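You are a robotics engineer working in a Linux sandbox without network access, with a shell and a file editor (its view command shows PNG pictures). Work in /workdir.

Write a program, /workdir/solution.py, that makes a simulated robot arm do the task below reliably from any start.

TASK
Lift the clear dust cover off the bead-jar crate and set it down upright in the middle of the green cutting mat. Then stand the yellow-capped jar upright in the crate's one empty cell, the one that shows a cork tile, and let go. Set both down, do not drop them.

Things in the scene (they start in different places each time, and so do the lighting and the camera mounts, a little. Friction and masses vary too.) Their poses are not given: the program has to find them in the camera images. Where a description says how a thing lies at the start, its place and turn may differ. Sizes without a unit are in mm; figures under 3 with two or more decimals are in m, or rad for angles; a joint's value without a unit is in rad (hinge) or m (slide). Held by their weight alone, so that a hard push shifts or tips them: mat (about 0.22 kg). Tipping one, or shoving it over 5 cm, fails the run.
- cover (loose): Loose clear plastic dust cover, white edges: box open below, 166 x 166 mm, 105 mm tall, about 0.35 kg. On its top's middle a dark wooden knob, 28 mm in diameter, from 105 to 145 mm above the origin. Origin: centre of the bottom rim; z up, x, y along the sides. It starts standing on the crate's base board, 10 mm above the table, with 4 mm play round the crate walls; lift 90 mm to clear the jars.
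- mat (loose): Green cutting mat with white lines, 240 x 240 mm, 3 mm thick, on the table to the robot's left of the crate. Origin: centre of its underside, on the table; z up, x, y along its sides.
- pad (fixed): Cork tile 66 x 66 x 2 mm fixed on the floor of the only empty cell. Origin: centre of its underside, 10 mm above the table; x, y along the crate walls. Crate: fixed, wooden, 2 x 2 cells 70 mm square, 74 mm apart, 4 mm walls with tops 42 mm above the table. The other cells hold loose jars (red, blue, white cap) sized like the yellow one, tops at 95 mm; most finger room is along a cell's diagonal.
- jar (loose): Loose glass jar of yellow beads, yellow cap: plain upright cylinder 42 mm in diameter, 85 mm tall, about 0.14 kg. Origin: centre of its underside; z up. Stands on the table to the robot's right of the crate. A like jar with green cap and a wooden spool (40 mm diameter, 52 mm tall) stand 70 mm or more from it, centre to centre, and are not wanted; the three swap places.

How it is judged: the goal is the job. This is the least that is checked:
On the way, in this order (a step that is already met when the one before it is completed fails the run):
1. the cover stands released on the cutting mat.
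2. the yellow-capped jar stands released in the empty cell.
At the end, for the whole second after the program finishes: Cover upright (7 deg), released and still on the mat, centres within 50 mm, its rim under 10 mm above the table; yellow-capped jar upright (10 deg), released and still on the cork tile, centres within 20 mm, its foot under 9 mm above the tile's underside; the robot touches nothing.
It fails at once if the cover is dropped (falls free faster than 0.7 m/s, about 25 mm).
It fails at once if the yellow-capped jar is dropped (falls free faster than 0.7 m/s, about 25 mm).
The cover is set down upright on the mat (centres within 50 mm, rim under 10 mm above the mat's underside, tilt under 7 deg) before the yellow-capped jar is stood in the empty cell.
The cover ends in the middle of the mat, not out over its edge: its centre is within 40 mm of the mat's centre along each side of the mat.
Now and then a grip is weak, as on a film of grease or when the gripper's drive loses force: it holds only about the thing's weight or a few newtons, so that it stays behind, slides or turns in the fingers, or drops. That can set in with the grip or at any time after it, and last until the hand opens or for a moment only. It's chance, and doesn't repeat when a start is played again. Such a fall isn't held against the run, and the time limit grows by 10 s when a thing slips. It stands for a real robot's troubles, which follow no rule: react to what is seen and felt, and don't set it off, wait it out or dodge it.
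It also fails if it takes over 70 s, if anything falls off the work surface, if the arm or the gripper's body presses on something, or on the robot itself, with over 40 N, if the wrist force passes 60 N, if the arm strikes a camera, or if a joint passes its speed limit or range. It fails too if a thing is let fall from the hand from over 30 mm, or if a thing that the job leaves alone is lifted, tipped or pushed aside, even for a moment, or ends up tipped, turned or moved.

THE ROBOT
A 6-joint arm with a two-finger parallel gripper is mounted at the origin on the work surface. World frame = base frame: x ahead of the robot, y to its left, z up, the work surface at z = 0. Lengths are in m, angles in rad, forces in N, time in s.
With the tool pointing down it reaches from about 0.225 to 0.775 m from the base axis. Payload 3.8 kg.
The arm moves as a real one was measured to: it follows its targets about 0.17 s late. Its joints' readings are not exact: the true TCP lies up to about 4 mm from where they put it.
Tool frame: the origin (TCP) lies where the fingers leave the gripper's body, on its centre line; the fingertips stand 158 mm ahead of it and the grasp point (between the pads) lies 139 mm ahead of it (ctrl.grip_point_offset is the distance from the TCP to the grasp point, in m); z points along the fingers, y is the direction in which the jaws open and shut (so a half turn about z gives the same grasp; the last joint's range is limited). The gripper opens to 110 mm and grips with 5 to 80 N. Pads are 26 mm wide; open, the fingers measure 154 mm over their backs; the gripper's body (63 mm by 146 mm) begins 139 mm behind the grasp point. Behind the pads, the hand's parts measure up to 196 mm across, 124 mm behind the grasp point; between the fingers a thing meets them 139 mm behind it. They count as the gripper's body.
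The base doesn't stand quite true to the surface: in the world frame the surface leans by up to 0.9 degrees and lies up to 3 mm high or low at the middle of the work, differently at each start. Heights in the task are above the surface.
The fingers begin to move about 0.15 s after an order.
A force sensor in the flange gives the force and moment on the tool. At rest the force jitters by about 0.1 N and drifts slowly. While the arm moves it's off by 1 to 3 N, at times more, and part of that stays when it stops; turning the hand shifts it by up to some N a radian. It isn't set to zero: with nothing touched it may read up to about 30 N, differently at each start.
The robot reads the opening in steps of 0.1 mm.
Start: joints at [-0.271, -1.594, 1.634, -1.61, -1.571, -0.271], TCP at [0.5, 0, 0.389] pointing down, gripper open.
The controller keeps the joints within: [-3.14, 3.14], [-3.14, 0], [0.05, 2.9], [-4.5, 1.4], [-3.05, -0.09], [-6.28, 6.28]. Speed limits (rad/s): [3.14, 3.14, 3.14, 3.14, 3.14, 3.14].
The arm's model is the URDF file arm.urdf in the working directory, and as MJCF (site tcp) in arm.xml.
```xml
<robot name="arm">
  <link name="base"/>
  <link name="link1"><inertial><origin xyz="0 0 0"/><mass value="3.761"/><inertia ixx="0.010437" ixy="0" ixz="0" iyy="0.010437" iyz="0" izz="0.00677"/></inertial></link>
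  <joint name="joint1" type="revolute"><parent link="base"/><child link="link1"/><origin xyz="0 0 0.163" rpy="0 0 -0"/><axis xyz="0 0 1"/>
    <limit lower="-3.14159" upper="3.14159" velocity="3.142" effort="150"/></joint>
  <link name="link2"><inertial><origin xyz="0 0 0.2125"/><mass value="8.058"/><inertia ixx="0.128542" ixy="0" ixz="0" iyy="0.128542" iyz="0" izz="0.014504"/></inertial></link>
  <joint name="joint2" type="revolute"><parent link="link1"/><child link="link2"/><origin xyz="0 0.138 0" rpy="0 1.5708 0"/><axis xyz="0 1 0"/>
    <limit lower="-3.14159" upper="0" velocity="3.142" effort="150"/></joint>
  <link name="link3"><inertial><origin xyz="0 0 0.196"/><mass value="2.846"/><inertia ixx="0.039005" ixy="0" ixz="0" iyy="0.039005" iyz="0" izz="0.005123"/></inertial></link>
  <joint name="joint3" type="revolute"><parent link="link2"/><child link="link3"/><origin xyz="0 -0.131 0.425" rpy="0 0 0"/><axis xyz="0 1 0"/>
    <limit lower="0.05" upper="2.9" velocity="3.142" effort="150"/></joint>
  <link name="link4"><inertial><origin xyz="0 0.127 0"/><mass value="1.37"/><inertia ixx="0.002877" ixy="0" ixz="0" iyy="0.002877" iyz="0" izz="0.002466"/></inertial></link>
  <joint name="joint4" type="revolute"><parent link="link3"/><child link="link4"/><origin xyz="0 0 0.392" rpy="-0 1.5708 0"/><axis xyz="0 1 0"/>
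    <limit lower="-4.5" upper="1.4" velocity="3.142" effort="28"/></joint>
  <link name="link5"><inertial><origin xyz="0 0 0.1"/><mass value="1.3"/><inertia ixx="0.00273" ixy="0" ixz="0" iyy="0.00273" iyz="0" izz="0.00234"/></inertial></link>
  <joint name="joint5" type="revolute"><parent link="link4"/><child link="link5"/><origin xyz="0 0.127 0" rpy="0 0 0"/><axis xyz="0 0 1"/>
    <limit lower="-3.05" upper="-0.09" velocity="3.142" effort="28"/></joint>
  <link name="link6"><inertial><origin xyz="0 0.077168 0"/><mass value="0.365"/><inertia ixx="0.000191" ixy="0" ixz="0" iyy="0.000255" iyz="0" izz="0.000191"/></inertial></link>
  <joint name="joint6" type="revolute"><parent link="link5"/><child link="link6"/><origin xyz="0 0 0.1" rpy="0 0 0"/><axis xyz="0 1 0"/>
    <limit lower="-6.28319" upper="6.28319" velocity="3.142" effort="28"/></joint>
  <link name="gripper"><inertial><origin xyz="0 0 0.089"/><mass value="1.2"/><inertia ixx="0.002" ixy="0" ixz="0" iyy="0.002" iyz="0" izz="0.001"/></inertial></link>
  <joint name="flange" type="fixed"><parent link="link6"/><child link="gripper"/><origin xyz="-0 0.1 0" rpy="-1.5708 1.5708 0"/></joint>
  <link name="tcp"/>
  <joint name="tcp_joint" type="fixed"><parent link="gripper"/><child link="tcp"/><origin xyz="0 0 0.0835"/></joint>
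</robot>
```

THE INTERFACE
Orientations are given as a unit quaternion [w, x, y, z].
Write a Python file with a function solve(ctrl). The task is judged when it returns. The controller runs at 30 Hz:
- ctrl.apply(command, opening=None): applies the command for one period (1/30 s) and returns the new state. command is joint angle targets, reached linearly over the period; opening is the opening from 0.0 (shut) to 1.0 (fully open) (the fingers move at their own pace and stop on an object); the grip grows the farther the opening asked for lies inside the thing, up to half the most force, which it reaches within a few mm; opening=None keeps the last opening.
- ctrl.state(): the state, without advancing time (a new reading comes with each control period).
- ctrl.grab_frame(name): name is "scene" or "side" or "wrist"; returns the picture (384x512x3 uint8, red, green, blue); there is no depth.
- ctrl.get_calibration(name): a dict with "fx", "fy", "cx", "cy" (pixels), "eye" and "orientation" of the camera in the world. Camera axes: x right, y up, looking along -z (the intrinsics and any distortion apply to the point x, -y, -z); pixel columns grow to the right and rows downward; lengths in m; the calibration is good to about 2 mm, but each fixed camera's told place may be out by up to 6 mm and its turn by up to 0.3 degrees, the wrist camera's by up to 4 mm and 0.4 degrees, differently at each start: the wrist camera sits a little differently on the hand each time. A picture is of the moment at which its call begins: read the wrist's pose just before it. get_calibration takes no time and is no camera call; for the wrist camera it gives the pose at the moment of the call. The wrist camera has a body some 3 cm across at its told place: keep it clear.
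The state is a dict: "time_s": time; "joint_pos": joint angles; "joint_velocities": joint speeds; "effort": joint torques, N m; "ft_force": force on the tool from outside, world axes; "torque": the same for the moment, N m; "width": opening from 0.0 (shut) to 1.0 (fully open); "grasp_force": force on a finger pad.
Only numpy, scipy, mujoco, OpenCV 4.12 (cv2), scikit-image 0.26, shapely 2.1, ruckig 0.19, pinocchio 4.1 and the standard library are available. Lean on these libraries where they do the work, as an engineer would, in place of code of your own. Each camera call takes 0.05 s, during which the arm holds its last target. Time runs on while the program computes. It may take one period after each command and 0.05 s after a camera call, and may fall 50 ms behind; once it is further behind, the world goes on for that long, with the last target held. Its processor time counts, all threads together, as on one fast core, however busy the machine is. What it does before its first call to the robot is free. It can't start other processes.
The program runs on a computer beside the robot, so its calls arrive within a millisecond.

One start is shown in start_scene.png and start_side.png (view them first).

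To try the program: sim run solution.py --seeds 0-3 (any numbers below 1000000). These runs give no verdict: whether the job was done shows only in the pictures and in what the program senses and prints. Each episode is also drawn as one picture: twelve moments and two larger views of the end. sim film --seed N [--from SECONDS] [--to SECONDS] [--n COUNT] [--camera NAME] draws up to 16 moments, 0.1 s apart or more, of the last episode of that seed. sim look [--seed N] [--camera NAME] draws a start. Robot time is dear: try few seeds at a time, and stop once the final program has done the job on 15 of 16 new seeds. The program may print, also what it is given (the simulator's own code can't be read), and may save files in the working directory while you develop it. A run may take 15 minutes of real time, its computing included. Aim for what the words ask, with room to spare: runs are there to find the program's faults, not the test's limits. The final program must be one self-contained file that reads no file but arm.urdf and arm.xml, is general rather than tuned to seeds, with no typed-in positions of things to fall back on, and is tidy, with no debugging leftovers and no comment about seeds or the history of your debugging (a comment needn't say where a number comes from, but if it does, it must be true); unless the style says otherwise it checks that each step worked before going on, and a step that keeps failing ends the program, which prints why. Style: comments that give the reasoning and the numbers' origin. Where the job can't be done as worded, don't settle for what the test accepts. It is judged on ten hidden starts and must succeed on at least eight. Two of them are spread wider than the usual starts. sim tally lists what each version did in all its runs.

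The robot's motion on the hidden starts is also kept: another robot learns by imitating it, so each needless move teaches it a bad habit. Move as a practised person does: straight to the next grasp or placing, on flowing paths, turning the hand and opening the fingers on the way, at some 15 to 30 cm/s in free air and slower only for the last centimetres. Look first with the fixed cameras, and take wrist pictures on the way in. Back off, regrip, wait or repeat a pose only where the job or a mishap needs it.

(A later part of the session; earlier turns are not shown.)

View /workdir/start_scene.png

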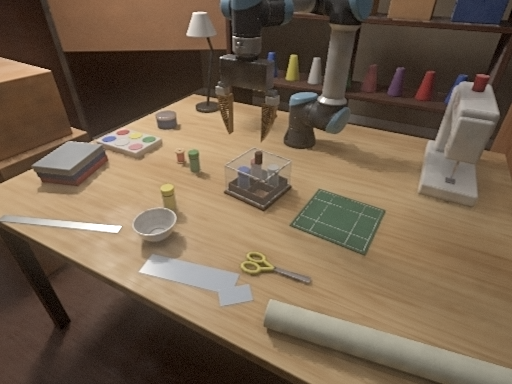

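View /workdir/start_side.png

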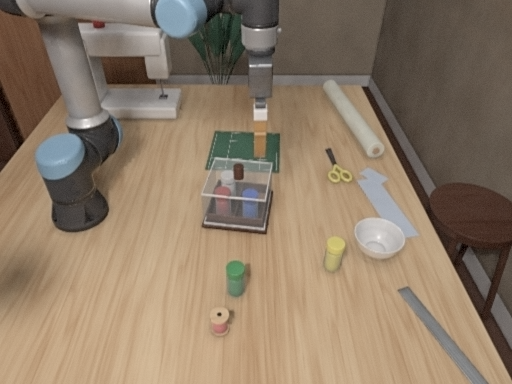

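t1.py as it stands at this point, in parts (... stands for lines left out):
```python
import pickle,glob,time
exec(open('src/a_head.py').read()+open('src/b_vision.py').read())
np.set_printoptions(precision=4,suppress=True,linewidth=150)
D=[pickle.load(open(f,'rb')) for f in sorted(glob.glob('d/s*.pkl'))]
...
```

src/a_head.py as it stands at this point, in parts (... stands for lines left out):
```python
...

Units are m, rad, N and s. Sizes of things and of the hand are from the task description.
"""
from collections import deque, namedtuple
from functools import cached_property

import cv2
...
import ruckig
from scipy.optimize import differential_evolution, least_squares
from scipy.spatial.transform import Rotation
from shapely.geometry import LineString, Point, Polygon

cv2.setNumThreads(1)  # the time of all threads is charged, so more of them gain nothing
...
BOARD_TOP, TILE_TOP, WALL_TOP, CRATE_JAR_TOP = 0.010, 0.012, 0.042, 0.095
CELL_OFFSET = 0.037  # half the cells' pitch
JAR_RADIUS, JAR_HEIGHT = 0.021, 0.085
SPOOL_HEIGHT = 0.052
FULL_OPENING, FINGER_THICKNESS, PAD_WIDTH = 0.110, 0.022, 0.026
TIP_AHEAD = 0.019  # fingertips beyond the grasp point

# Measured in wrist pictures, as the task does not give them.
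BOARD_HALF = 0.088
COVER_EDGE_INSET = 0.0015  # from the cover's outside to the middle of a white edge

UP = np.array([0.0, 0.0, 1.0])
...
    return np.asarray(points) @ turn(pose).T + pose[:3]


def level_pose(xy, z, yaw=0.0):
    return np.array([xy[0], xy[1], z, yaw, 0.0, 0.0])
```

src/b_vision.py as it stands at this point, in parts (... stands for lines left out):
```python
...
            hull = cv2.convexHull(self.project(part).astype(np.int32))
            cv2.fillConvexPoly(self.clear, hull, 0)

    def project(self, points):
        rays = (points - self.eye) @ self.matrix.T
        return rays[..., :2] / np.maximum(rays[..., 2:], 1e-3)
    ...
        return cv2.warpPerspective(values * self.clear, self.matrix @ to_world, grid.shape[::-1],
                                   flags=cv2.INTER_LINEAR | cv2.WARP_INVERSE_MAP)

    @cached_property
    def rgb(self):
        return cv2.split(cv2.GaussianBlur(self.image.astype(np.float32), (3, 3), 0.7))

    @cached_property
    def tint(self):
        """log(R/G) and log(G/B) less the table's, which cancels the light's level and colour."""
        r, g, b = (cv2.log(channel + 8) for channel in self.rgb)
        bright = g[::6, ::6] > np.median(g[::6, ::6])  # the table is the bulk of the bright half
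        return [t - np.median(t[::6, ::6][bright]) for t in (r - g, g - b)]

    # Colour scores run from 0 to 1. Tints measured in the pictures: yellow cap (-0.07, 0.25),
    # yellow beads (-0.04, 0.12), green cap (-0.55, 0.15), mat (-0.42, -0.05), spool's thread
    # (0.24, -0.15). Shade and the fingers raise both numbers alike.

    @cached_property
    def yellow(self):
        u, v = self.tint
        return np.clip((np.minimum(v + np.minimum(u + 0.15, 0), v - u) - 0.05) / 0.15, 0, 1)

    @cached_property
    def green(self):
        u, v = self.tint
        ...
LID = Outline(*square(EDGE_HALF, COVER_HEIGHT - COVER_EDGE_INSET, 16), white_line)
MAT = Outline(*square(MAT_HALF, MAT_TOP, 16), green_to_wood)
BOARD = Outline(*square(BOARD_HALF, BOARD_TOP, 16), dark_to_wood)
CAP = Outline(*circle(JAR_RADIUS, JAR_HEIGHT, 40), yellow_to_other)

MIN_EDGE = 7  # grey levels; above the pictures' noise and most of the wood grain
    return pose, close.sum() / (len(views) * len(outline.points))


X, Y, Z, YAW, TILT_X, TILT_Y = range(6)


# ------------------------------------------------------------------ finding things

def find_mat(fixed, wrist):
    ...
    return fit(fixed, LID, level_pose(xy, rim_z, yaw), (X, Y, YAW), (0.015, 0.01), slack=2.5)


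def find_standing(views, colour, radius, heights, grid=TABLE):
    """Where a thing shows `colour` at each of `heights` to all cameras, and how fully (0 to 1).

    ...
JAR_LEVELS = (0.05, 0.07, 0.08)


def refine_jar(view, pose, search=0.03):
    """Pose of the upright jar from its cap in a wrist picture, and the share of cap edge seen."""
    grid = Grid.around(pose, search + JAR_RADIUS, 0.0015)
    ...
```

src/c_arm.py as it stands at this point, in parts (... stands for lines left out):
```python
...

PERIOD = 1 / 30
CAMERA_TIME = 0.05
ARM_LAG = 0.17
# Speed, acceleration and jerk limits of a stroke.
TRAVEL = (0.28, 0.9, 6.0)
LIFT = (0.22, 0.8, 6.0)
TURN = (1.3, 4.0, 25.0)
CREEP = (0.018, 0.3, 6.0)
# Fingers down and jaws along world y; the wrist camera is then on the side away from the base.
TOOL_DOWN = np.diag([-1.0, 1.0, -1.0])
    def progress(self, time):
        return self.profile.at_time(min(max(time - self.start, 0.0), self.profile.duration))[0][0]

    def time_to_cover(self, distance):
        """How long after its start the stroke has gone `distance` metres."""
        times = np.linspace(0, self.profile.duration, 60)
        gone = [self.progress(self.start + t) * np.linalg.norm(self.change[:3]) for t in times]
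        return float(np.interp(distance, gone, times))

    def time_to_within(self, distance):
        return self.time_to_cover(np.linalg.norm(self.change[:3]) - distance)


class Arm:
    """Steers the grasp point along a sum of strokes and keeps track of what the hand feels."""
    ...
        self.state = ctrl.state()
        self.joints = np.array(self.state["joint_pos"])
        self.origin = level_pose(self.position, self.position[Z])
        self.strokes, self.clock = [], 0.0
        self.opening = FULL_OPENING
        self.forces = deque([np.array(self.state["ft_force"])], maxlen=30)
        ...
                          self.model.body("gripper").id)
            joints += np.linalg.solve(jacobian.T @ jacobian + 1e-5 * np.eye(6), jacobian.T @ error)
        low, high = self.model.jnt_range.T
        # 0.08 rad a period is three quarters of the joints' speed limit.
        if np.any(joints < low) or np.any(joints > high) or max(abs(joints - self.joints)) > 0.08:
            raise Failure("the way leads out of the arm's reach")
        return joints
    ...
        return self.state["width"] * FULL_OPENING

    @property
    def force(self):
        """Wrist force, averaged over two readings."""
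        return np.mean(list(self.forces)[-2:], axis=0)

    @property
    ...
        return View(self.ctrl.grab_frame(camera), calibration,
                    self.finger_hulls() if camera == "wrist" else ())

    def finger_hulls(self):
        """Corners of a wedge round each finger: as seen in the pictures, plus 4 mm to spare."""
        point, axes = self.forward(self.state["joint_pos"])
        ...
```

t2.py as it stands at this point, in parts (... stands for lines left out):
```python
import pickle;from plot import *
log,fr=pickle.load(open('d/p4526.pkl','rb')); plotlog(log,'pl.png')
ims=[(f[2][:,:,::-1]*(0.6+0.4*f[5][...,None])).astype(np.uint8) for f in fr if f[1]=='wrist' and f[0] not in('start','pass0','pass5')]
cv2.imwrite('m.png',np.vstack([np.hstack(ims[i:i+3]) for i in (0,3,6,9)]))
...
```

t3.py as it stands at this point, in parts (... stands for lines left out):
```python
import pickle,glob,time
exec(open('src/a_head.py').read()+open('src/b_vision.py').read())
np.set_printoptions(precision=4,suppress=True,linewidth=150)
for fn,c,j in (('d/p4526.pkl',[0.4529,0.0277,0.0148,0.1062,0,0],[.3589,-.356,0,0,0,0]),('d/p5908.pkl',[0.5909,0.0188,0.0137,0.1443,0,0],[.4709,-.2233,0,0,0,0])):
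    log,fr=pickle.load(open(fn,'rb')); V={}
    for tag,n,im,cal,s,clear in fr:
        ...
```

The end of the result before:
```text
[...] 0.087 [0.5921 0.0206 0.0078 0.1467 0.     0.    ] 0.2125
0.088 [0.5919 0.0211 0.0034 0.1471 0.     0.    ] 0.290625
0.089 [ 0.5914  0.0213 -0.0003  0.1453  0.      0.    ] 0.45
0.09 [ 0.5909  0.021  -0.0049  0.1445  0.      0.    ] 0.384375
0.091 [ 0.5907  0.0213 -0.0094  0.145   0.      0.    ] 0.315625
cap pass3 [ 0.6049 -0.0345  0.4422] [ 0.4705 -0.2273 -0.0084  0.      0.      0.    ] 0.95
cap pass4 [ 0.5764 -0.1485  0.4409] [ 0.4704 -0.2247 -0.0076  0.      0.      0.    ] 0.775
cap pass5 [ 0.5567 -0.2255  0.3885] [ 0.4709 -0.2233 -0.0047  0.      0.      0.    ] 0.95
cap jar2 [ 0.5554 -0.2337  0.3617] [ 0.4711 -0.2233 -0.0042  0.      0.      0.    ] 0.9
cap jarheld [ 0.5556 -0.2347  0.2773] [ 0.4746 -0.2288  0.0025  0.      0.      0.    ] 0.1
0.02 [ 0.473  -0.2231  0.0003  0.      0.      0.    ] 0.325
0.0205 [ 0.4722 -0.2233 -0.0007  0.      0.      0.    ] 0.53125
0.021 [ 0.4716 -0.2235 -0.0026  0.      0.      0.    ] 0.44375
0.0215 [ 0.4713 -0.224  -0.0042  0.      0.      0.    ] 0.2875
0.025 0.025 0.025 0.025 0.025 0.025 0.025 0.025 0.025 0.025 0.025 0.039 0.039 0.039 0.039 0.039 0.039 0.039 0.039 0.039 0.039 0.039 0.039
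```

```bash
cd /workdir; python - <<'E'
import re
def sub(f,a,b):
    s=open(f).read(); assert s.count(a)==1,(f,a,s.count(a)); open(f,'w').write(s.replace(a,b))
h='src/a_head.py'
sub(h,"BOARD_HALF = 0.088\n","BOARD_HALF = 0.089\nCAP_RADIUS = 0.0206  # where the edge finder sees the cap's rim\n")
sub(h,"SPOOL_HEIGHT = 0.052","SPOOL_RADIUS, SPOOL_HEIGHT = 0.020, 0.052")
sub(h,"UP = np","X, Y, Z, YAW, TILT_X, TILT_Y = range(6)  # entries of a pose\nUP = np")
sub(h,"from collections","from collections") 
sub(h,'''def level_pose(xy, z, yaw=0.0):
    return np.array([xy[0], xy[1], z, yaw, 0.0, 0.0])
''','''def level_pose(xy, z, yaw=0.0):
    return np.array([xy[0], xy[1], z, yaw, 0.0, 0.0])


def upward(distance):
    return level_pose((0, 0), distance)


def lean(pose):
    return float(np.hypot(pose[TILT_X], pose[TILT_Y]))


def apart(a, b):
    """Horizontal distance."""
    return float(np.hypot(a[X] - b[X], a[Y] - b[Y]))


def footprint(pose, x_range, y_range):
    """Outline from above of a rectangle given in the frame of a pose."""
    corners = [(x, y, 0) for x in x_range for y in y_range]
    return MultiPoint(place(pose, corners)[:, :2]).convex_hull
''')
sub(h,"Point, Polygon","MultiPoint, Point")
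sub(h,"from collections import","from collections import")
sub(h,"from functools","from copy import copy\nfrom functools")
v='src/b_vision.py'
sub(v,"X, Y, Z, YAW, TILT_X, TILT_Y = range(6)\n\n\n","")
sub(v,"circle(JAR_RADIUS, JAR","circle(CAP_RADIUS, JAR")
sub(v,'''    def project(self, points):''','''    def in_frame(self, origin, axes):
        """The same picture, taking points in another frame than the world's."""
        view = copy(self)
        view.eye, view.matrix = (self.eye - origin) @ axes, self.matrix @ axes
        return view

    def project(self, points):''')
sub(v,'''    @cached_property
    def white_lines''','''    @cached_property
    def cap_yellow(self):
        """The cap alone, without the paler beads."""
        return self.yellow * np.clip((self.tint[1] - 0.15) / 0.07, 0, 1)

    @cached_property
    def brightness(self):
        """Relative to the table."""
        return self.rgb[0] / np.percentile(self.rgb[0][::6, ::6], 70)

    @cached_property
    def wood(self):
        """Cork and wood, as against the jars' red, blue and white."""
        u, v = self.tint
        return ((u > -0.10) & (u < 0.20) & (v > -0.10)).astype(np.float32)

    @cached_property
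    def white_lines''')
s=open(v).read()
s=s[:s.index('def find_standing')]+'''def find_standing(views, colour, heights, grid):
    """Where a jar-sized thing shows `colour` at each of `heights`, and how fully (0 to 1).

    Flat clutter of the same colour is seen at different places by the cameras at those heights,
    so the worst camera counts most. The best lends a little, as one view may be blocked.
    """
    scores = [np.mean([grid.disc_mean(view.plan(getattr(view, colour), grid, z), 0.015)
                       for z in heights], axis=0) for view in views]
    return grid.peak(0.8 * np.min(scores, axis=0) + 0.2 * np.max(scores, axis=0))


def refine_jar(view, pose):
    """Pose of the upright jar from its cap in a wrist picture, and the share of the rim seen."""
    grid = Grid.around(pose, 0.05, 0.0015)
    # The cap's top is the brightest yellow; its side and the beads are in their own shade.
    top = view.plan(view.yellow * view.rgb[1], grid, pose[Z] + JAR_HEIGHT)
    xy, _ = grid.peak(grid.disc_mean(top, JAR_RADIUS))
    return fit([view], CAP, level_pose(xy, pose[Z]), (X, Y, Z), (0.005, 0.003))


def cells(crate):
    """Centres of the crate's four cells, at the height of the tile's top."""
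    return place(crate, np.column_stack([CORNERS * CELL_OFFSET, np.full(4, TILE_TOP)]))


def empty_cell(views, crate):
    """Index of the cell with cork on its floor and no cap above it; None if that is unclear."""
    patch = np.array([(x, y, 0) for x in np.linspace(-1, 1, 7) for y in np.linspace(-1, 1, 7)])
    patch = patch @ turn(crate).T

    def share(maps, points):
        seen = sum(view.at(view.clear, points).sum() for view in views)
        return sum(view.at(m, points).sum() for view, m in zip(views, maps)) / max(seen, len(patch))

    # The crate's dark wood is under 0.4 of the table's brightness; cork and caps are above.
    lit = [(view.brightness > 0.42) * view.clear for view in views]
    cork = [bright * view.wood for view, bright in zip(views, lit)]
    caps = [bright - wooden for bright, wooden in zip(lit, cork)]
    scores = np.array([share(cork, centre + 0.028 * patch)
                       - share(caps, centre + 0.012 * patch + (CRATE_JAR_TOP - TILE_TOP) * UP)
                       for centre in cells(crate)])
    second, best = np.argsort(scores)[-2:]
    return best if scores[best] - scores[second] > 0.4 else None


def search_pose(layers, pivot, low, high):
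    """Best pose between two bounds for a thing that may lie any way, and its mean score.

    Each layer is (view, score map, points on the thing). The bounds are for the point `pivot`
    above the thing's origin, so that place and tilt can be searched for independently.
    """
    def cost(poses):
        poses = poses.T
        tilts = Rotation.from_rotvec(np.column_stack([poses[:, 4:], np.zeros(len(poses))]))
        axes = (tilts * Rotation.from_rotvec(np.outer(poses[:, YAW], UP))).as_matrix()
        return -np.mean([view.sample(scores, view.project(
            (points - pivot * UP) @ axes.transpose(0, 2, 1) + poses[:, None, :3])).mean(axis=1)
            for view, scores, points in layers], axis=0)

    best = differential_evolution(cost, list(zip(low, high)), strategy="rand1bin", popsize=30,
                                  maxiter=150, mutation=(0.3, 0.7), recombination=0.9, tol=0.003,
                                  polish=False, vectorized=True, updating="deferred", seed=0)
    return np.append(place(best.x, -pivot * UP), best.x[3:]), -best.fun


def find_fallen_cover(views, near):
    """Pose of the cover, level or leaning, from its white edges and dark knob."""
    edges = np.vstack([square(EDGE_HALF, z, 8)[0] for z in (0.002, COVER_HEIGHT)])
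    knob = np.outer(np.linspace(COVER_HEIGHT + 0.008, KNOB_TOP - 0.005, 4), UP)
    layers = []
    for view in views:
        # The mat's white lines, which have plain green on both sides, are left out.
        on_mat = cv2.morphologyEx(view.green, cv2.MORPH_CLOSE, np.ones((7, 7), np.uint8))
        lines = view.white_lines * view.clear * (1 - 0.7 * on_mat)
        distance = cv2.distanceTransform((lines < 0.4).astype(np.uint8), cv2.DIST_L2, 3)
        nearness = 1 / (1 + distance / 4)
        dark = cv2.GaussianBlur((view.brightness < 0.5) * view.clear * (1 - view.green), (0, 0), 2)
        layers += [(view, nearness, LID.points[::2]), (view, nearness, edges),
                   (view, 0.5 * dark, knob)]
    return search_pose(layers, COVER_HEIGHT,
                       (near[X] - 0.15, near[Y] - 0.15, 0.09, -0.8, -0.8, -0.8),
                       (near[X] + 0.15, near[Y] + 0.15, 0.21, 0.8, 0.8, 0.8))[0]


def find_fallen_jar(views, near, table_z, reach):
    """Pose of the yellow jar, standing, leaning or lying, and how well it fills the pictures."""
    cap = np.vstack([circle(0.018, z, 8)[0] for z in (0.072, 0.083)])
    body = np.vstack([circle(0.016, z, 6)[0] for z in (0.005, 0.025, 0.045)])
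    layers = []
    for view in views:
        for colour, points in ((view.cap_yellow, cap), (view.yellow - 0.4 * view.cap_yellow, body)):
            # The wide blur leads the search to the jar, the narrow one places it.
            layers.append((view, sum(cv2.GaussianBlur(colour * view.clear, (0, 0), blur)
                                     for blur in (1, 6)) / 2, points))
    return search_pose(layers, JAR_HEIGHT / 2,
                       (near[X] - reach, near[Y] - reach, table_z + 0.015, 0, -1.7, -1.7),
                       (near[X] + reach, near[Y] + reach, table_z + 0.14, 0, 1.7, 1.7))


'''
open(v,'w').write(s)
a='src/c_arm.py'
sub(a,'''    def time_to_cover(self, distance):
        """How long after its start the stroke has gone `distance` metres."""
        times = np.linspace(0, self.profile.duration, 60)
        gone = [self.progress(self.start + t) * np.linalg.norm(self.change[:3]) for t in times]
        return float(np.interp(distance, gone, times))

    def time_to_within(self, distance):
        return self.time_to_cover(np.linalg.norm(self.change[:3]) - distance)
''','''    def time_to_cover(self, distance):
        """How long the stroke takes to move something 0.1 m from the grasp point by `distance`.

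        The profile is symmetric, so this is also how long its last `distance` takes.
        """
        times = np.linspace(0, self.profile.duration, 60)
        sweep = np.linalg.norm(self.change[:3]) + 0.1 * np.linalg.norm(self.change[3:])
        return float(np.interp(distance, [sweep * self.progress(self.start + t) for t in times],
                               times))
''')
s=open(a).read()
s=s[:s.index('    def arc(')]+'''    def arc(self, pose, height, leave, enter):
        """Queue one curve: up to `height`, across, and down to `pose`.

        `leave` and `enter` are (z, room): below that z the hand keeps within `room` of the
        vertical through the start or the end. Returns the strokes across and down.
        """
        here = self.goal
        height = max(height, here[Z], pose[Z])
        up = self.add(upward(height - here[Z]), LIFT)
        across = self.add(pose - here - upward(pose[Z] - here[Z]), TRAVEL)
        down = self.add(upward(pose[Z] - height), LIFT)
        across.start += max(up.time_to_cover(leave[0] - here[Z]) - across.time_to_cover(leave[1]), 0)
        in_line = across.end - across.time_to_cover(enter[1])
        # The travel is over 0.2 s before the descent is, so that the very end is straight down.
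        down.start = max(in_line - down.time_to_cover(height - enter[0]),
                         across.end + 0.2 - down.profile.duration, up.end)
        return across, down

    def halt(self):
        """Stop where the arm is, taking back the lead that its target has."""
        self.strokes, self.origin = [], np.append(self.position, self.target[3:])

    def brake(self):
        """Drop the queued strokes and run out smoothly from the present speed."""
        here = self.target
        self.clock += PERIOD
        stride = self.target - here
        self.strokes, self.origin, self.watch = [], here, None
        for share in (0.8, 0.6, 0.4, 0.2):
            self.origin = self.origin + share * stride
            self.step()

    def step(self, extra=0.0):
        self.clock += PERIOD + self.time_owed + extra
        self.time_owed = 0.0
        self.origin = self.origin + sum(s.change for s in self.strokes if s.end <= self.clock)
        self.strokes = [s for s in self.strokes if s.end > self.clock]
        self.joints = self.inverse(self.target)
        self.state = self.ctrl.apply(self.joints, self.opening / FULL_OPENING)
        self.forces.append(np.array(self.state["ft_force"]))
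        if self.watch:
            self.watch()

    def run(self, until=None):
        until = self.end if until is None else until
        while self.clock < until:
            self.step()

    def look(self, camera="wrist"):
        """Take a picture. The target stands still meanwhile; to keep a moving arm's speed even,
        half of that time is made up just before and half just after."""
        if self.strokes:
            self.step(CAMERA_TIME / 2)
            self.time_owed = CAMERA_TIME / 2
        self.state = self.ctrl.state()
        calibration = self.ctrl.get_calibration(camera)
        return View(self.ctrl.grab_frame(camera), calibration,
                    self.finger_hulls() if camera == "wrist" else ())

    def look_in_hand(self):
        """A wrist picture in the hand's frame: origin at the grasp point, z towards the wrist."""
        view = self.look()
        point, axes = self.forward(self.state["joint_pos"])
        return view.in_frame(point, axes @ TOOL_DOWN)

'''+s[s.index('    def finger_hulls'):]
open(a,'w').write(s)
sub(a,"self.strokes, self.clock = [], 0.0","self.strokes, self.clock, self.time_owed = [], 0.0, 0.0")
sub(a,'''    def force(self):
        """Wrist force, averaged over two readings."""
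        return np.mean(list(self.forces)[-2:], axis=0)''','''    def push(self):
        """Wrist force above its median of the last 0.7 s, which removes offset, drift and load."""
        return self.forces[-1] - np.median(self.forces, axis=0)''')
sub(a,"maxlen=30","maxlen=21")
sub(a,'''        # 0.08 rad a period is three quarters of the joints' speed limit.
        if np.any(joints < low) or np.any(joints > high) or max(abs(joints - self.joints)) > 0.08:''','''        # No stroke asks for 0.15 rad in a step, unless the arm is near a singular pose.
        if np.any(joints < low) or np.any(joints > high) or max(abs(joints - self.joints)) > 0.15:''')
sub(a,"ARM_LAG = 0.17\n","")
sub(a,"CREEP = (0.018","CREEP = (0.016")
sub(a,"TURN = (1.3, 4.0, 25.0)","TURN = (1.1, 3.5, 25.0)")
E
cat > src/d_job.py <<'E'
# ------------------------------------------------------------------ the job

ATTEMPTS = 4
# The grasp point's height above a thing's underside. On the knob that leaves 8 mm between the
# fingertips and the lid. On the jar it is above the centre of mass, and leaves 11 mm between
# the fingertips and the crate's walls when the jar stands on the tile.
COVER_GRIP, JAR_GRIP = 0.132, 0.060
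SQUEEZE = 0.009  # asked-for opening inside the thing; the pads give 3 mm at the full 40 N
SIDE_ROOM = 0.016  # between each open finger and the thing
HOVER = 0.009  # the creep starts this far above the expected touch, good to some 5 mm
LOOK_HEIGHT = 0.24  # of the grasp point; the fingertips then clear the knob by 65 mm
# The moving arm's force is off by up to about 3 N, the creeping arm's by under 1 N.
TOUCH_FORCE, FAST_TOUCH_FORCE, BUMP_FORCE = 4.0, 8.0, 15.0
SLIP = 0.006  # sliding in the fingers beyond the scatter of its measurement


class Bump(Mishap):
    """The hand or its load met something unexpected."""


class Load:
    """A thing in the fingers, whose underside is `drop` below the grasp point."""

    def __init__(self, name, width, drop, gauge=None):
        self.name, self.width, self.drop = name, width, drop
        self.gauge = gauge  # in-hand picture -> the thing's height in the hand, or None
        self.height_in_hand = None

    def slid(self, view):
        """How far it has newly slid out of the fingers. The first reading is the reference."""
        height = self.gauge(view) if self.gauge else None
        if height is None:
            return 0.0
        if self.height_in_hand is None:
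            self.height_in_hand = height
        slide = self.height_in_hand - height
        if slide < SLIP:
            return 0.0
        self.height_in_hand, self.drop = height, self.drop + slide
        return slide


def cover_gauge(yaw_in_hand):
    """Follows the lid from one in-hand picture to the next."""
    pose = level_pose((0, 0), -COVER_GRIP, yaw_in_hand)

    def gauge(view):
        found, share = fit([view], LID, pose, (X, Y, Z, YAW), (0.011, 0.004))
        if share < 0.35:
            return None
        pose[:] = found
        return found[Z]
    return gauge


def jar_gauge(view):
    """Height of the cap's top: where the line along the jar's far side first appears yellow."""
    heights = JAR_HEIGHT - JAR_GRIP + np.arange(0.02, -0.045, -0.001)
    yellow = view.at(view.yellow, np.outer(heights, UP) - [JAR_RADIUS, 0, 0]) > 0.5
    return heights[yellow.argmax()] if yellow.any() else None


def coaxial_grasp(thing, height, yaw):
    """Hand pose that grips a thing `height` above its underside, fingers along its axis."""
    return np.concatenate([place(thing, height * UP), [yaw], thing[TILT_X:]])


class Job:
    def __init__(self, arm):
        """Find everything with the fixed cameras and the first wrist picture."""
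        self.arm = arm
        fixed, wrist = [arm.look("scene"), arm.look("side")], arm.look()
        self.mat = find_mat(fixed, wrist)
        self.cover, share = find_level_cover(fixed, BOARD_TOP)
        if share < 0.3:
            raise Failure("the cover was not found")
        self.refine_cover(wrist)
        self.crate = self.cover - upward(BOARD_TOP)  # good to the cover's play until seen itself
        self.cell = None

        right_side = Grid(TABLE.low, (0.80, self.crate[Y] - BOARD_HALF), TABLE.step)
        xy, score = find_standing(fixed, "yellow", (0.05, 0.07, 0.08), right_side)
        if score < 0.35:
            raise Failure("the yellow-capped jar was not found")
        self.jar = level_pose(xy, self.crate[Z])
        self.jar_start = self.jar
        # A false find of these only costs a turn of the hand, so the threshold is low.
        self.bystanders = []
        for colour, heights, radius, top in (("green", (0.05, 0.07), JAR_RADIUS, JAR_HEIGHT),
                                             ("red", (0.01, 0.02), SPOOL_RADIUS, SPOOL_HEIGHT)):
            xy, score = find_standing(fixed, colour, heights, right_side)
            if score > 0.1:
                self.bystanders.append((Point(xy).buffer(radius), top))

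    # ---- moves shared by both loads

    def guard(self):
        if np.linalg.norm(self.arm.push) > BUMP_FORCE:
            self.arm.halt()
            raise Bump("the hand met something on its way")

    def check_hold(self, load):
        if self.arm.width < load.width - SQUEEZE + 0.002:
            raise Mishap(f"the {load.name} slipped out of the fingers")

    def grip(self, load):
        """Close at the end of the queued motion; the fingers' delay covers the arm's lag."""
        arm = self.arm
        arm.run(arm.end - PERIOD)
        arm.watch = None
        for _ in range(2):
            arm.opening = load.width - SQUEEZE
            deadline = arm.clock + 0.6
            while arm.state["grasp_force"] < 25 and arm.clock < deadline:
                arm.step()
            self.check_hold(load)
            if arm.state["grasp_force"] >= 25:
                if arm.width > load.width + 0.005:
                    raise Mishap(f"the fingers caught something wider than the {load.name}")
                load.slid(arm.look_in_hand())
                return
            print(f"The grip on the {load.name} is weak; gripping again.")
            self.release(load)
        raise Mishap(f"no firm grip on the {load.name}")

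    def release(self, load):
        arm = self.arm
        arm.watch, arm.opening = None, load.width + 2 * SIDE_ROOM
        deadline = arm.clock + 1.0
        while arm.width < load.width + 0.004:
            if arm.clock > deadline:
                raise Failure("the fingers do not open")
            arm.step()

    def lower(self, load, down, hover):
        """Let the descent run out into a creep, and stop at the first touch."""
        arm = self.arm
        arm.run(down.start)
        arm.watch = lambda: self.check_hold(load)
        # In a weak grip the load slides up instead of pushing back. The creep then ends 10 mm
        # past the expected touch, which is more than that can be wrong.
        arm.add(upward(-hover - 0.010), CREEP, down.end - 0.15)
        while arm.strokes:
            arm.step()
            if arm.push[Z] > (TOUCH_FORCE if arm.clock > down.end + 0.1 else FAST_TOUCH_FORCE):
                arm.halt()

    def carry(self, load, spot, clear_z, rooms, hover=HOVER):
        """Take the load to `spot` (hand pose, with z that of the surface), set it down, let go.

        Its underside passes above `clear_z`, except within `rooms` of the start and the end.
        """
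        arm, home, first_drop = self.arm, self.arm.goal, load.drop
        clear = clear_z + load.drop
        across, down = arm.arc(spot + upward(load.drop + hover), clear + 0.02,
                               (clear, rooms[0]), (clear, rooms[1]))

        def near_home():
            return apart(arm.target, home) < 0.03 and arm.clock < down.start

        def watch():
            self.check_hold(load)
            self.guard()
            if arm.state["grasp_force"] < 15 and near_home():
                raise Bump(f"the grip on the {load.name} went weak")

        arm.watch = watch
        try:
            last = max(down.start, across.start + 0.15)
            for moment in np.linspace(across.start + 0.15, last, 2 + int(last - across.start)):
                arm.run(moment)
                slide = load.slid(arm.look_in_hand())
                if slide and near_home():
                    raise Bump(f"the {load.name} slides in the fingers")
                if slide:  # going on is now the quickest way to get it down
                    print(f"The {load.name} slid {slide * 1000:.0f} mm; carrying it higher.")
                    arm.add(upward(slide), LIFT)
            self.lower(load, down, hover)
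            if arm.position[Z] - load.drop > spot[Z] + hover + 0.006:
                load.slid(arm.look_in_hand())
            if arm.position[Z] - load.drop > spot[Z] + hover + 0.006:
                raise Bump(f"the {load.name} landed on something")
        except Bump:
            # It is still in the fingers: back to where it came from, which is known to be free.
            arm.brake()
            arm.watch = lambda: self.check_hold(load)
            clear = clear_z + load.drop if apart(arm.target, home) > 0.01 else 0.0
            _, down = arm.arc(home + upward(load.drop - first_drop + HOVER), clear + 0.02,
                              (clear, 0.003), (max(clear, arm.target[Z] - 0.01), 0.002))
            self.lower(load, down, HOVER)
            self.release(load)
            raise
        self.release(load)

    def stand_back(self, over):
        """After a mishap: let go, rise, and move the hand to look down on `over`."""
        arm = self.arm
        arm.brake()
        arm.opening = min(arm.opening + 2 * SIDE_ROOM, 0.075)
        arm.run(arm.clock + 0.15)
        pose = level_pose(over, LOOK_HEIGHT + 0.04, arm.goal[YAW])
        # Standing 60 mm back puts the spot in the half of the picture that is free of fingers.
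        pose[:3] = place(pose, [-0.06, 0, 0])
        pose[:2] *= np.clip(np.hypot(*pose[:2]), 0.30, 0.70) / np.hypot(*pose[:2])
        across, _ = arm.arc(pose, 0, (LOOK_HEIGHT - 0.04, 0.005), (0, 1))
        arm.run(across.start + 0.2)
        arm.opening = FULL_OPENING
        arm.run(arm.end + 0.2)

    def look_round(self):
        return [self.arm.look(camera) for camera in ("scene", "side", "wrist")]

    # ---- the cover

    def refine_cover(self, view):
        free = (X, Y, Z, YAW) + ((TILT_X, TILT_Y) if lean(self.cover) > 0 else ())
        pose, share = fit([view], LID, self.cover, free)
        if share > 0.45:
            self.cover = pose
        return share > 0.45

    def cover_is_placed(self):
        return (apart(self.cover, self.mat) < 0.02 and lean(self.cover) < np.radians(5)
                and abs(self.cover[Z] - self.crate[Z] - MAT_TOP) < 0.012)

    def move_cover(self):
        arm = self.arm
        arm.watch, arm.opening = self.guard, KNOB_WIDTH + 2 * SIDE_ROOM
        yaw = arm.goal[YAW]  # the knob is round, so the hand need not turn for it
        grasp = coaxial_grasp(self.cover, COVER_GRIP, yaw)
        over_knob = grasp[Z] + KNOB_TOP - COVER_GRIP + TIP_AHEAD + 0.015
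        _, down = arm.arc(grasp, 0, (0, 1), (over_knob, 0.005))
        arm.run(down.start + 0.1)
        if not self.refine_cover(arm.look()):
            raise Mishap("the wrist camera does not see the cover where it should be")
        arm.steer(coaxial_grasp(self.cover, COVER_GRIP, yaw))
        load = Load("cover", KNOB_WIDTH, COVER_GRIP, cover_gauge(self.cover[YAW] - yaw))
        self.grip(load)

        # Square to the mat, it leaves the most room to the mat's edges.
        twist = wrap(self.mat[YAW] - self.cover[YAW], QUARTER)
        placed = level_pose(self.mat, self.crate[Z] + MAT_TOP, self.cover[YAW] + twist)
        sides = (-COVER_HALF, COVER_HALF)
        room = footprint(placed, sides, sides).distance(self.crate_outline()) - 0.02
        # A leaning cover's lowest corner hangs lower by up to half its diagonal times the lean.
        clear_z = self.crate[Z] + CRATE_JAR_TOP + 0.008 + 0.12 * lean(self.cover)
        self.carry(load, level_pose(placed, placed[Z], yaw + twist), clear_z,
                   (0.006, np.clip(room, 0.005, 0.08)))

        placed[Z] = arm.position[Z] - load.drop
        self.cover, share = fit([arm.look()], LID, placed, range(6), (0.008, 0.004))
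        if share < 0.35 or not self.cover_is_placed():
            raise Mishap("the cover is not seen standing in the middle of the mat")

    def recover_cover(self):
        """Find the cover again. Returns whether it already stands where it should."""
        near = self.arm.position
        self.stand_back(near)
        views = self.look_round()
        pose = find_fallen_cover(views, near)
        self.cover, share = fit(views[-1:], LID, pose, range(6))
        if share < 0.45:
            self.cover = pose
        if lean(self.cover) > np.radians(50):
            raise Failure("the cover lies on its side, where its knob cannot be gripped")
        if lean(self.cover) < np.radians(3):
            self.cover[TILT_X:] = 0
        return share > 0.45 and self.cover_is_placed()

    # ---- the jar

    def crate_outline(self):
        return footprint(self.crate, (-BOARD_HALF, BOARD_HALF), (-BOARD_HALF, BOARD_HALF))

    def obstacles(self):
        """Outline from above and height of everything the jar and the fingers must avoid."""
        sides = (-COVER_HALF, COVER_HALF)
        things = self.bystanders + [(footprint(self.cover, sides, sides), KNOB_TOP + MAT_TOP)]
        # The crate's jars are loose, so they are given 4 mm more.
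        things += [(Point(centre[:2]).buffer(JAR_RADIUS + 0.004), CRATE_JAR_TOP)
                   for index, centre in enumerate(cells(self.crate))
                   if self.cell is not None and index != self.cell]
        if not self.crate_outline().contains(Point(self.jar[:2])):
            things.append((self.crate_outline(), WALL_TOP))
        return things

    def finger_room(self, pose, length=(-PAD_WIDTH / 2, PAD_WIDTH / 2)):
        """Gap between the fingers, open round the jar, and the nearest obstacle."""
        span = JAR_RADIUS + SIDE_ROOM + FINGER_THICKNESS
        fingers = footprint(level_pose(pose, 0, pose[YAW]), length, (-span, span))
        return min(fingers.distance(outline) for outline, _ in self.obstacles())

    def cell_yaw(self, yaw):
        """The hand's yaw nearest to `yaw` that puts the fingers on a diagonal of the cell."""
        return yaw + wrap(self.crate[YAW] + QUARTER / 2 - yaw, QUARTER)

    def jar_yaw(self):
        """The yaw with room for the fingers that turns the hand least, there and to the cell."""
        now = self.arm.goal[YAW]

        def cost(yaw):
            cramped = max(0.022 - self.finger_room(level_pose(self.jar, 0, yaw)), 0)
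            return 300 * cramped + abs(yaw - now) + 1.2 * abs(self.cell_yaw(yaw) - yaw)

        return min(self.cell_yaw(now) + np.radians(np.arange(-90, 91, 7.5)), key=cost)

    def survey_crate(self, views):
        pose, share = fit(views, BOARD, self.crate, (X, Y, YAW), (0.008, 0.004), slack=1.5)
        if share > 0.3:
            self.crate = pose
            self.cell = empty_cell(views, pose)

    def clear_height(self, start, end):
        """Height that the jar's foot must clear on the straight way between two places."""
        way = LineString([start[:2], end[:2]]).buffer(JAR_RADIUS + 0.018)
        tops = [top for outline, top in self.obstacles() if way.intersects(outline)]
        return max(self.crate[Z], self.jar[Z]) + max(tops + [WALL_TOP]) + 0.010

    def reach_for_jar(self):
        """Go to the jar, looking at the uncovered crate in passing and at the jar on the way in."""
        arm = self.arm
        here = arm.goal
        arm.watch, arm.opening = self.guard, 2 * (JAR_RADIUS + SIDE_ROOM)
        yaw = self.jar_yaw()
        grasp = coaxial_grasp(self.jar, JAR_GRIP, yaw)
        over_knob = self.cover[Z] + KNOB_TOP + TIP_AHEAD + 0.010
        over_jar = self.jar[Z] + CRATE_JAR_TOP + TIP_AHEAD + 0.015
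        across, down = arm.arc(grasp, LOOK_HEIGHT - 0.02, (over_knob, 0.010), (over_jar, 0.005))
        if self.cell is None:
            abreast = LineString([here[:2], grasp[:2]]).project(Point(self.crate[:2]))
            views = []
            for ahead in (-0.02, 0.08):  # the arm lags its target by some 45 mm
                arm.run(min(across.start + across.time_to_cover(abreast + ahead), down.start - 0.3))
                views.append(arm.look())
            arm.step()
            self.survey_crate(views)
            if self.cell is None:
                raise Mishap("the empty cell was not made out")
        if lean(self.jar) > 0:  # a leaning jar has just been located from close by
            return
        seen = False
        for moment in (down.start - 0.1, down.start + 0.3):
            arm.run(moment)
            pose, share = refine_jar(arm.look(), self.jar)
            if share > 0.5 and abs(pose[Z] - self.jar[Z]) < 0.015:
                self.jar, seen = pose, True
                arm.steer(coaxial_grasp(pose, JAR_GRIP, yaw))
        if not seen:
            raise Mishap("the wrist camera does not see the jar where it should be")

    def jar_is_placed(self, view):
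        # Standing on the tile, the jar is within 14 mm of the cell's centre along each wall.
        centre = cells(self.crate)[self.cell]
        pose, share = refine_jar(view, level_pose(centre, centre[Z]))
        offset = (pose[:3] - centre) @ turn(self.crate)
        return share > 0.5 and np.hypot(*offset[:2]) < 0.015 and abs(offset[Z]) < 0.010

    def move_jar(self):
        arm = self.arm
        if lean(self.jar) > np.radians(55):
            self.stand_jar_up()
        self.reach_for_jar()
        load = Load("jar", 2 * JAR_RADIUS, JAR_GRIP, jar_gauge)
        self.grip(load)
        centre = cells(self.crate)[self.cell]
        self.carry(load, level_pose(centre, centre[Z], self.cell_yaw(arm.goal[YAW])),
                   self.clear_height(self.jar, centre) + 0.06 * lean(self.jar), (0.008, 0.004))
        arm.add(upward(0.09), LIFT)  # the fingertips end 45 mm above the caps
        arm.run()
        if not self.jar_is_placed(arm.look()):
            raise Mishap("the jar is not seen standing in the cell")

    def stand_jar_up(self):
        """Pick up a lying jar and stand it on the table.

        The quarter turn is shared: the hand leans 35 degrees towards the cap to grip, and 55
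        the other way to set down, where its heading can be chosen to suit the arm.
        """
        arm, jar = self.arm, self.jar
        hinge = jar[TILT_X:] / lean(jar)  # the jar's axis is the vertical, turned about this
        yaw = wrap(np.arctan2(hinge[1], hinge[0]) - QUARTER, np.pi)
        set_down_lean = np.radians(55)
        # 7 mm above the jar's axis, the leaning fingertips keep 5 mm off what it lies on.
        grasp = np.concatenate([place(jar, JAR_GRIP * UP) + 0.007 * UP, [yaw],
                                hinge * (lean(jar) - set_down_lean)])
        arm.watch, arm.opening = self.guard, 2 * (JAR_RADIUS + SIDE_ROOM)
        arm.arc(grasp, 0, (0, 1), (grasp[Z] + 0.10, 0.005))
        load = Load("jar", 2 * JAR_RADIUS, JAR_GRIP)
        self.grip(load)

        side = np.sign(hinge @ [-np.sin(yaw), np.cos(yaw)])  # is the hinge the hand's +y or -y?

        def spot(xy, heading):
            jaw = side * np.array([-np.sin(heading), np.cos(heading)])
            return np.concatenate([xy[:2], [self.crate[Z], heading], -set_down_lean * jaw])

        def cost(pose):
            wrist = np.hypot(*place(pose, 0.32 * UP)[:2])  # 0.32 m from grasp point to wrist
            under_hand = sorted((0.03 * side, -0.16 * side))
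            cramped = max(0.025 - self.finger_room(pose, under_hand), 0)
            return (300 * cramped + 30 * max(abs(wrist - 0.55) - 0.12, 0)
                    + abs(pose[YAW] - yaw) + 2 * apart(pose, grasp))

        best = min((spot(xy, heading) for xy in (grasp, self.jar_start)
                    for heading in np.radians(np.arange(-165, 166, 15))), key=cost)
        self.carry(load, best, self.crate[Z] + CRATE_JAR_TOP + 0.02, (0.005, 0.005), hover=0.015)
        self.jar = level_pose(best, arm.position[Z] - JAR_GRIP)
        self.stand_back(self.jar)

    def recover_jar(self):
        """Find the jar again, once it is still. Returns whether it already stands in the cell."""
        if self.cell is None:
            self.stand_back(self.crate)
            self.survey_crate([self.arm.look()])
            return False
        near = self.arm.position
        self.stand_back(near)
        last = None
        for _ in range(6):
            views = self.look_round()
            if self.jar_is_placed(views[-1]):
                return True
            pose, score = find_fallen_jar(views, near, self.crate[Z], 0.25 if last is None else 0.1)
            if score < 0.2:
                last = None
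                continue
            near = place(pose, JAR_HEIGHT / 2 * UP)
            if last is not None and apart(near, last) < 0.006:
                self.jar = pose
                if lean(pose) < np.radians(15):
                    self.jar = level_pose(near, near[Z] - JAR_HEIGHT / 2)
                return False
            if apart(near, self.arm.position) > 0.12:
                self.stand_back(near)
            last = near
        raise Failure("the jar was not found lying still after it slipped")


def persist(name, step, recover):
    """Do a step; after each mishap find the thing again and retry."""
    for _ in range(ATTEMPTS):
        try:
            return step()
        except Mishap as mishap:
            print(f"While moving the {name}: {mishap}.")
        if recover():
            return
    raise Failure(f"moving the {name} went wrong {ATTEMPTS} times")


def solve(ctrl):
    model = mujoco.MjModel.from_xml_path("arm.xml")
    try:
        job = Job(Arm(ctrl, model))
        persist("cover", job.move_cover, job.recover_cover)
        persist("jar", job.move_jar, job.recover_jar)
        print("Done: the cover is on the mat and the jar stands in the cell.")
    except Failure as failure:
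        print(f"Stopped: {failure}.")
E
cat > build.sh <<'E'
cat src/a_head.py src/b_vision.py src/c_arm.py src/d_job.py > solution.py
cat solution.py harness.py > dev.py
E
cat > harness.py <<'E'

import pickle,time,os,traceback
np.set_printoptions(precision=4,suppress=True,linewidth=170)
_solve=solve
INJECT=None
class Proxy:
    def __init__(s,c): s.c=c; s.log=[]; s.fr=[]; s.grip_point_offset=c.grip_point_offset; s.arm=None
    def state(s): return s.c.state()
    def get_calibration(s,n): return s.c.get_calibration(n)
    def grab_frame(s,n):
        st=s.c.state(); cal=s.c.get_calibration(n); im=s.c.grab_frame(n)
        s.fr.append((n,im,cal,st,s.arm.finger_hulls() if n=='wrist' else ())); return im
    def apply(s,q,o=None):
        if INJECT: o=INJECT(s,o)
        st=s.c.apply(q,o); s.log.append(dict(st,tg=s.arm.target,pos=s.arm.forward(st['joint_pos'])[0],op=o*.11)); return st
def solve(ctrl):
    P=Proxy(ctrl); g=globals()
    ai=Arm.__init__
    def init(a,*k): P.arm=a; ai(a,*k)
    Arm.__init__=init
    def trace(o,n,show):
        f=o[n] if isinstance(o,dict) else getattr(o,n)
        def w(*a,**k):
            r=f(*a,**k); print('  %.2f'%ctrl.state()['time_s'],n,show(a,r)); return r
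        if isinstance(o,dict): o[n]=w
        else: setattr(o,n,w)
    trace(Job,'__init__',lambda a,r:(setattr(P,'job',a[0]),a[0].mat[:4],a[0].cover[:4],a[0].jar[:2],[np.array(b.centroid.coords[0]) for b,_ in a[0].bystanders])[1:])
    trace(Job,'lower',lambda a,r:'foot %.4f vs crate z, left %.4f'%(a[0].arm.position[2]-a[1].drop-a[0].crate[2],0))
    trace(Job,'survey_crate',lambda a,r:(a[0].crate[:4],a[0].cell))
    trace(Job,'jar_yaw',lambda a,r:'%.2f room %.3f'%(r,a[0].finger_room(level_pose(a[0].jar,0,r))))
    trace(Job,'move_cover',lambda a,r:a[0].cover-a[0].mat)
    trace(Job,'recover_cover',lambda a,r:(a[0].cover,r))
    trace(g,'refine_jar',lambda a,r:(r[0][:3],float(r[1]),r[0][:3]-a[1][:3]))
    trace(g,'find_fallen_jar',lambda a,r:r)
    trace(g,'find_fallen_cover',lambda a,r:r)
    G=[]; li=Load.__init__
    def linit(l,*a):
        li(l,*a); f=l.gauge
        if f:
            def w(v): r=f(v); G.append(None if r is None else round(float(r)*1000,1)); return r
            l.gauge=w
    Load.__init__=linit
    try: _solve(P)
    except Exception: print(traceback.format_exc())
    print('  gauges',G)
    fn='d/r%d.pkl'%(P.fr[0][2]['eye'][0]*1e5); print('  ',fn)
    pickle.dump((P.log,P.fr),open(fn,'wb'))
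E
sh build.sh; cat > t4.py <<'E'
import pickle,glob,time
from solution import *
np.set_printoptions(precision=4,suppress=True,linewidth=150)
for fn,c in (('d/p4526.pkl',[0.4529,0.0277,0.0048,0.1062,0,0]),('d/p5908.pkl',[0.5909,0.0188,0.0037,0.1443,0,0])):
    log,fr=pickle.load(open(fn,'rb')); V={}
    for tag,n,im,cal,s,clear in fr:
        if n=='wrist': v=View(im,cal); v.clear=clear; V[tag]=v
    print([empty_cell([V[t]],np.array(c)) for t in ('pass1','pass2','pass3')])
for f in sorted(glob.glob('d/s*.pkl')):
    d=pickle.load(open(f,'rb')); V=[View(*d[n]) for n in ('scene','side')]
    c,_=find_level_cover(V,.01); g=Grid(TABLE.low,(.8,c[1]-.089),.005)
    print(find_standing(V,'green',(.05,.07),g),find_standing(V,'red',(.01,.02),g))
E
python t4.py && sim run dev.py --seeds 0-3
```

```text
[np.int64(2), np.int64(2), np.int64(2)]
[np.int64(2), np.int64(2), np.int64(2)]
(array([ 0.6  , -0.245]), 0.9970006942749023) (array([ 0.47 , -0.395]), 0.3677290081977844)
(array([ 0.42, -0.35]), 0.9900524616241455) (array([ 0.735, -0.585]), 0.1973344385623932)
(array([ 0.41 , -0.255]), 0.9737411141395569) (array([ 0.58 , -0.255]), 0.6658020615577698)
(array([ 0.485, -0.255]), 0.9056118130683899) (array([ 0.565, -0.31 ]), 0.6957114934921265)
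(array([ 0.445, -0.36 ]), 0.860665500164032) (array([ 0.575, -0.635]), 0.17628024518489838)
(array([ 0.445, -0.37 ]), 0.9076208472251892) (array([ 0.45, -0.25]), 0.7816175818443298)
(array([ 0.485, -0.245]), 0.9966033101081848) (array([ 0.58, -0.28]), 0.8197321891784668)
(array([ 0.555, -0.275]), 0.9690248966217041) (array([ 0.465, -0.42 ]), 0.5397907495498657)
seed 0: ran (13.27 s, 0.08 s of it while the program computed)
  peaks (forces smoothed over 0.04 s; joint_speed as a share of its limit): {'wrist_N': 19.65, 'joint_speed': 0.29}
  printed:
      0.23 __init__ (array([ 0.4236,  0.2941,  0.    , -0.102 ]), array([0.4527, 0.0275, 0.0149, 0.1062]), array([ 0.355, -0.355]), [array([ 0.485, -0.255]), array([ 0.565, -0.31 ])])
      4.13 lower foot 0.0055 vs crate z, left 0.0000
      4.38 move_cover [ 0.      0.0009  0.009  -0.0038  0.0231  0.0057]
      4.38 jar_yaw -0.68 room 0.083
      6.08 survey_crate (array([0.4528, 0.0318, 0.0049, 0.1055]), np.int64(2))
      6.60 refine_jar (array([ 0.3602, -0.3549, -0.0022]), 0.95, array([ 0.0052,  0.0001, -0.0071]))
      6.98 refine_jar (array([ 0.3603, -0.3541,  0.0011]), 1.0, array([0.0001, 0.0008, 0.0033]))
      10.88 lower foot 0.0114 vs crate z, left 0.0000
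      11.97 refine_jar (array([ 0.4211, -0.0121,  0.0238]), 0.8, array([ 0.0012, -0.0031,  0.0068]))
    Done: the cover is on the mat and the jar stands in the cell.
      gauges [-132.7, -132.9, -133.3, 25.0, 24.0, 24.0, 23.0]
       d/r127469.pkl
seed 1: ran (13.7 s, 0.08 s of it while the program computed)
  peaks (forces smoothed over 0.04 s; joint_speed as a share of its limit): {'wrist_N': 22.42, 'joint_speed': 0.27}
  printed:
      0.23 __init__ (array([0.474 , 0.2417, 0.    , 0.1106]), array([ 0.4642, -0.1171,  0.0123, -0.0194]), array([ 0.565, -0.34 ]), [array([ 0.6  , -0.245]), array([ 0.47 , -0.395])])
      4.75 lower foot 0.0025 vs crate z, left 0.0000
      5.00 move_cover [-0.0024  0.001   0.0043 -0.0023 -0.0165  0.0177]
      5.00 jar_yaw 0.77 room 0.057
      6.80 survey_crate (array([ 0.4629, -0.1171,  0.0023, -0.0244]), np.int64(0))
      6.98 refine_jar (array([ 0.5631, -0.3311,  0.0026]), 0.65, array([-0.0019,  0.0089,  0.0004]))
      7.37 refine_jar (array([ 0.5653, -0.3255,  0.0068]), 0.2, array([0.0022, 0.0056, 0.0042]))
      11.32 lower foot 0.0131 vs crate z, left 0.0000
      12.40 refine_jar (array([ 0.4984, -0.0803,  0.02  ]), 0.95, array([-0.0024,  0.0007,  0.0057]))
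    Done: the cover is on the mat and the jar stands in the cell.
      gauges [-132.5, -132.7, -132.9, -133.1, 29.0, 25.0, 24.0]
       d/r128542.pkl
seed 2: ran (30.59 s, 0.94 s of it while the program computed)
  peaks (forces smoothed over 0.04 s; joint_speed as a share of its limit): {'wrist_N': 40.37, 'joint_speed': 0.74}
  printed:
      0.23 __init__ (array([ 0.5765,  0.2978,  0.    , -0.1046]), array([ 0.6043,  0.008 ,  0.0093, -0.1692]), array([ 0.385, -0.435]), [array([ 0.41 , -0.255]), array([ 0.58 , -0.255])])
      4.23 lower foot 0.0063 vs crate z, left 0.0000
      4.48 move_cover [-0.0005 -0.0004  0.0056  0.0005  0.0101  0.0062]
      4.48 jar_yaw 0.62 room 0.112
      6.22 survey_crate (array([ 0.6048,  0.0088, -0.0007, -0.1682]), np.int64(1))
      7.03 refine_jar (array([ 0.335 , -0.485 , -0.0007]), 0.0, array([-0.05, -0.05,  0.  ]))
      7.45 refine_jar (array([ 0.335 , -0.485 , -0.0007]), 0.0, array([-0.05, -0.05,  0.  ]))
    While moving the jar: the wrist camera does not see the jar where it should be.
      9.20 refine_jar (array([0.5245, 0.0015, 0.0113]), 0.0, array([-0.05, -0.05,  0.  ]))
      9.30 find_fallen_jar (array([ 0.3594, -0.4738, -0.01  ,  0.    , -0.4961,  0.2822]), np.float64(0.37291285395622253))
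      9.45 refine_jar (array([0.5245, 0.0015, 0.0113]), 0.0, array([-0.05, -0.05,  0.  ]))
      9.54 find_fallen_jar (array([ 0.3615, -0.4744, -0.01  ,  0.    , -0.4925,  0.2454]), np.float64(0.3732437193393707))
      9.54 jar_yaw 0.62 room 0.158
      16.38 lower foot 0.0034 vs crate z, left 0.0000
      17.46 refine_jar (array([ 0.5497,  0.0354, -0.0037]), 0.25, array([-0.0248, -0.0161, -0.0151]))
    While moving the jar: the jar is not seen standing in the cell.
      19.27 refine_jar (array([ 0.532 ,  0.0173, -0.0608]), 0.55, array([-0.0425, -0.0342, -0.0721]))
      19.40 find_fallen_jar (array([ 0.5761,  0.0779,  0.0245,  0.    ,  0.8838, -0.6129]), np.float64(0.27247992157936096))
      19.55 refine_jar (array([ 0.5324,  0.0171, -0.0579]), 0.625, array([-0.0421, -0.0343, -0.0692]))
      19.65 find_fallen_jar (array([ 0.5655,  0.0679,  0.0126,  0.    ,  0.7131, -0.4439]), np.float64(0.2723727822303772))
      19.80 refine_jar (array([ 0.5322,  0.0174, -0.0587]), 0.5, array([-0.0423, -0.0341, -0.07  ]))
      19.90 find_fallen_jar (array([ 0.5642,  0.0664,  0.01  ,  0.    ,  0.6775, -0.426 ]), np.float64(0.27380457520484924))
      19.90 jar_yaw -0.95 room 0.032
    While moving the jar: the fingers caught something wider than the jar.
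      25.28 refine_jar (array([ 0.5387,  0.0293, -0.0391]), 0.75, array([-0.0358, -0.0222, -0.0504]))
      25.39 find_fallen_jar (array([ 0.7579,  0.0872,  0.0535,  0.    , -1.6975,  1.6973]), np.float64(0.3518389165401459))
      27.41 refine_jar (array([0.5582, 0.0358, 0.0059]), 0.3, array([-0.0163, -0.0156, -0.0054]))
      27.53 find_fallen_jar (array([ 0.7815,  0.1094, -0.0144,  0.    , -0.4074,  0.5794]), np.float64(0.3259776532649994))
      28.78 refine_jar (array([0.5595, 0.0389, 0.01  ]), 0.225, array([-0.015 , -0.0126, -0.0013]))
      28.89 find_fallen_jar (array([ 0.7808,  0.1106, -0.0155,  0.    , -0.3924,  0.5797]), np.float64(0.32558473944664))
      28.89 jar_yaw -0.82 room 0.021
    Stopped: the way leads out of the arm's reach.
      gauges [-132.2, -132.4, -132.5, 45.0, 45.0, 45.0, 45.0]
       d/r129199.pkl
seed 3: ran (24.46 s, 0.49 s of it while the program computed)
  peaks (forces smoothed over 0.04 s; joint_speed as a share of its limit): {'wrist_N': 20.22, 'joint_speed': 0.42}
  printed:
      0.23 __init__ (array([0.5307, 0.2435, 0.    , 0.0303]), array([ 0.5245, -0.0734,  0.0102, -0.1253]), array([ 0.55 , -0.325]), [array([ 0.42, -0.35]), array([ 0.735, -0.585])])
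      4.37 lower foot 0.0047 vs crate z, left 0.0000
      4.62 move_cover [ 0.0003 -0.0003  0.0048 -0.0004  0.0023 -0.0022]
      4.62 jar_yaw 0.66 room 0.084
      6.35 survey_crate (array([ 0.5257, -0.0716,  0.0002, -0.1227]), np.int64(2))
      6.50 refine_jar (array([ 0.551 , -0.315 ,  0.0002]), 0.0, array([0.001, 0.01 , 0.   ]))
      6.92 refine_jar (array([ 0.551 , -0.3255,  0.0002]), 0.0, array([ 0.001 , -0.0005,  0.    ]))
    While moving the jar: the wrist camera does not see the jar where it should be.
      8.67 refine_jar (array([ 0.4346, -0.1495,  0.0129]), 0.075, array([-0.0499, -0.0458,  0.0007]))
      8.77 find_fallen_jar (array([ 0.5377, -0.3457, -0.0079,  0.    , -0.2884,  0.1375]), np.float64(0.40861502289772034))
      8.92 refine_jar (array([ 0.4338, -0.1515,  0.0128]), 0.05, array([-0.0507, -0.0478,  0.0006]))
      9.03 find_fallen_jar (array([ 0.5367, -0.3469, -0.0069,  0.    , -0.3081,  0.1522]), np.float64(0.40940871834754944))
      9.03 jar_yaw 0.66 room 0.061
      14.14 lower foot 0.0034 vs crate z, left 0.0000
      15.22 refine_jar (array([ 0.4994, -0.0946,  0.0144]), 0.975, array([0.015 , 0.0092, 0.0023]))
    While moving the jar: the jar is not seen standing in the cell.
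      17.04 refine_jar (array([ 0.4975, -0.095 ,  0.0159]), 1.0, array([0.0131, 0.0087, 0.0037]))
      17.14 find_fallen_jar (array([ 0.4974, -0.0902,  0.0044,  0.    ,  0.1354, -0.0042]), np.float64(0.3694716989994049))
      17.29 refine_jar (array([ 0.4976, -0.095 ,  0.016 ]), 1.0, array([0.0131, 0.0088, 0.0038]))
      17.39 find_fallen_jar (array([ 0.4957, -0.0891,  0.0053,  0.    ,  0.1488,  0.0209]), np.float64(0.3693903386592865))
      17.39 jar_yaw -0.91 room 0.006
      18.21 refine_jar (array([ 0.4982, -0.0952,  0.0155]), 1.0, array([0.0016, 0.0002, 0.0107]))
      18.59 refine_jar (array([ 0.4991, -0.0963,  0.0189]), 1.0, array([ 0.0009, -0.0011,  0.0034]))
      22.07 lower foot 0.0188 vs crate z, left 0.0000
      23.16 refine_jar (array([ 0.4852, -0.1067,  0.0195]), 0.85, array([ 0.0008, -0.0029,  0.0073]))
    Done: the cover is on the mat and the jar stands in the cell.
      gauges [-132.0, -132.2, -132.3, 35.0, 35.0, 35.0, 13.0, 15.0, 14.0]
       d/r128275.pkl
seed 0 drawn, picture: /workdir/pics/film_14_0.png
seed 1 drawn, picture: /workdir/pics/film_14_1.png
seed 2 drawn, picture: /workdir/pics/film_14_2.png
seed 3 drawn, picture: /workdir/pics/film_14_3.png
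4 run
```

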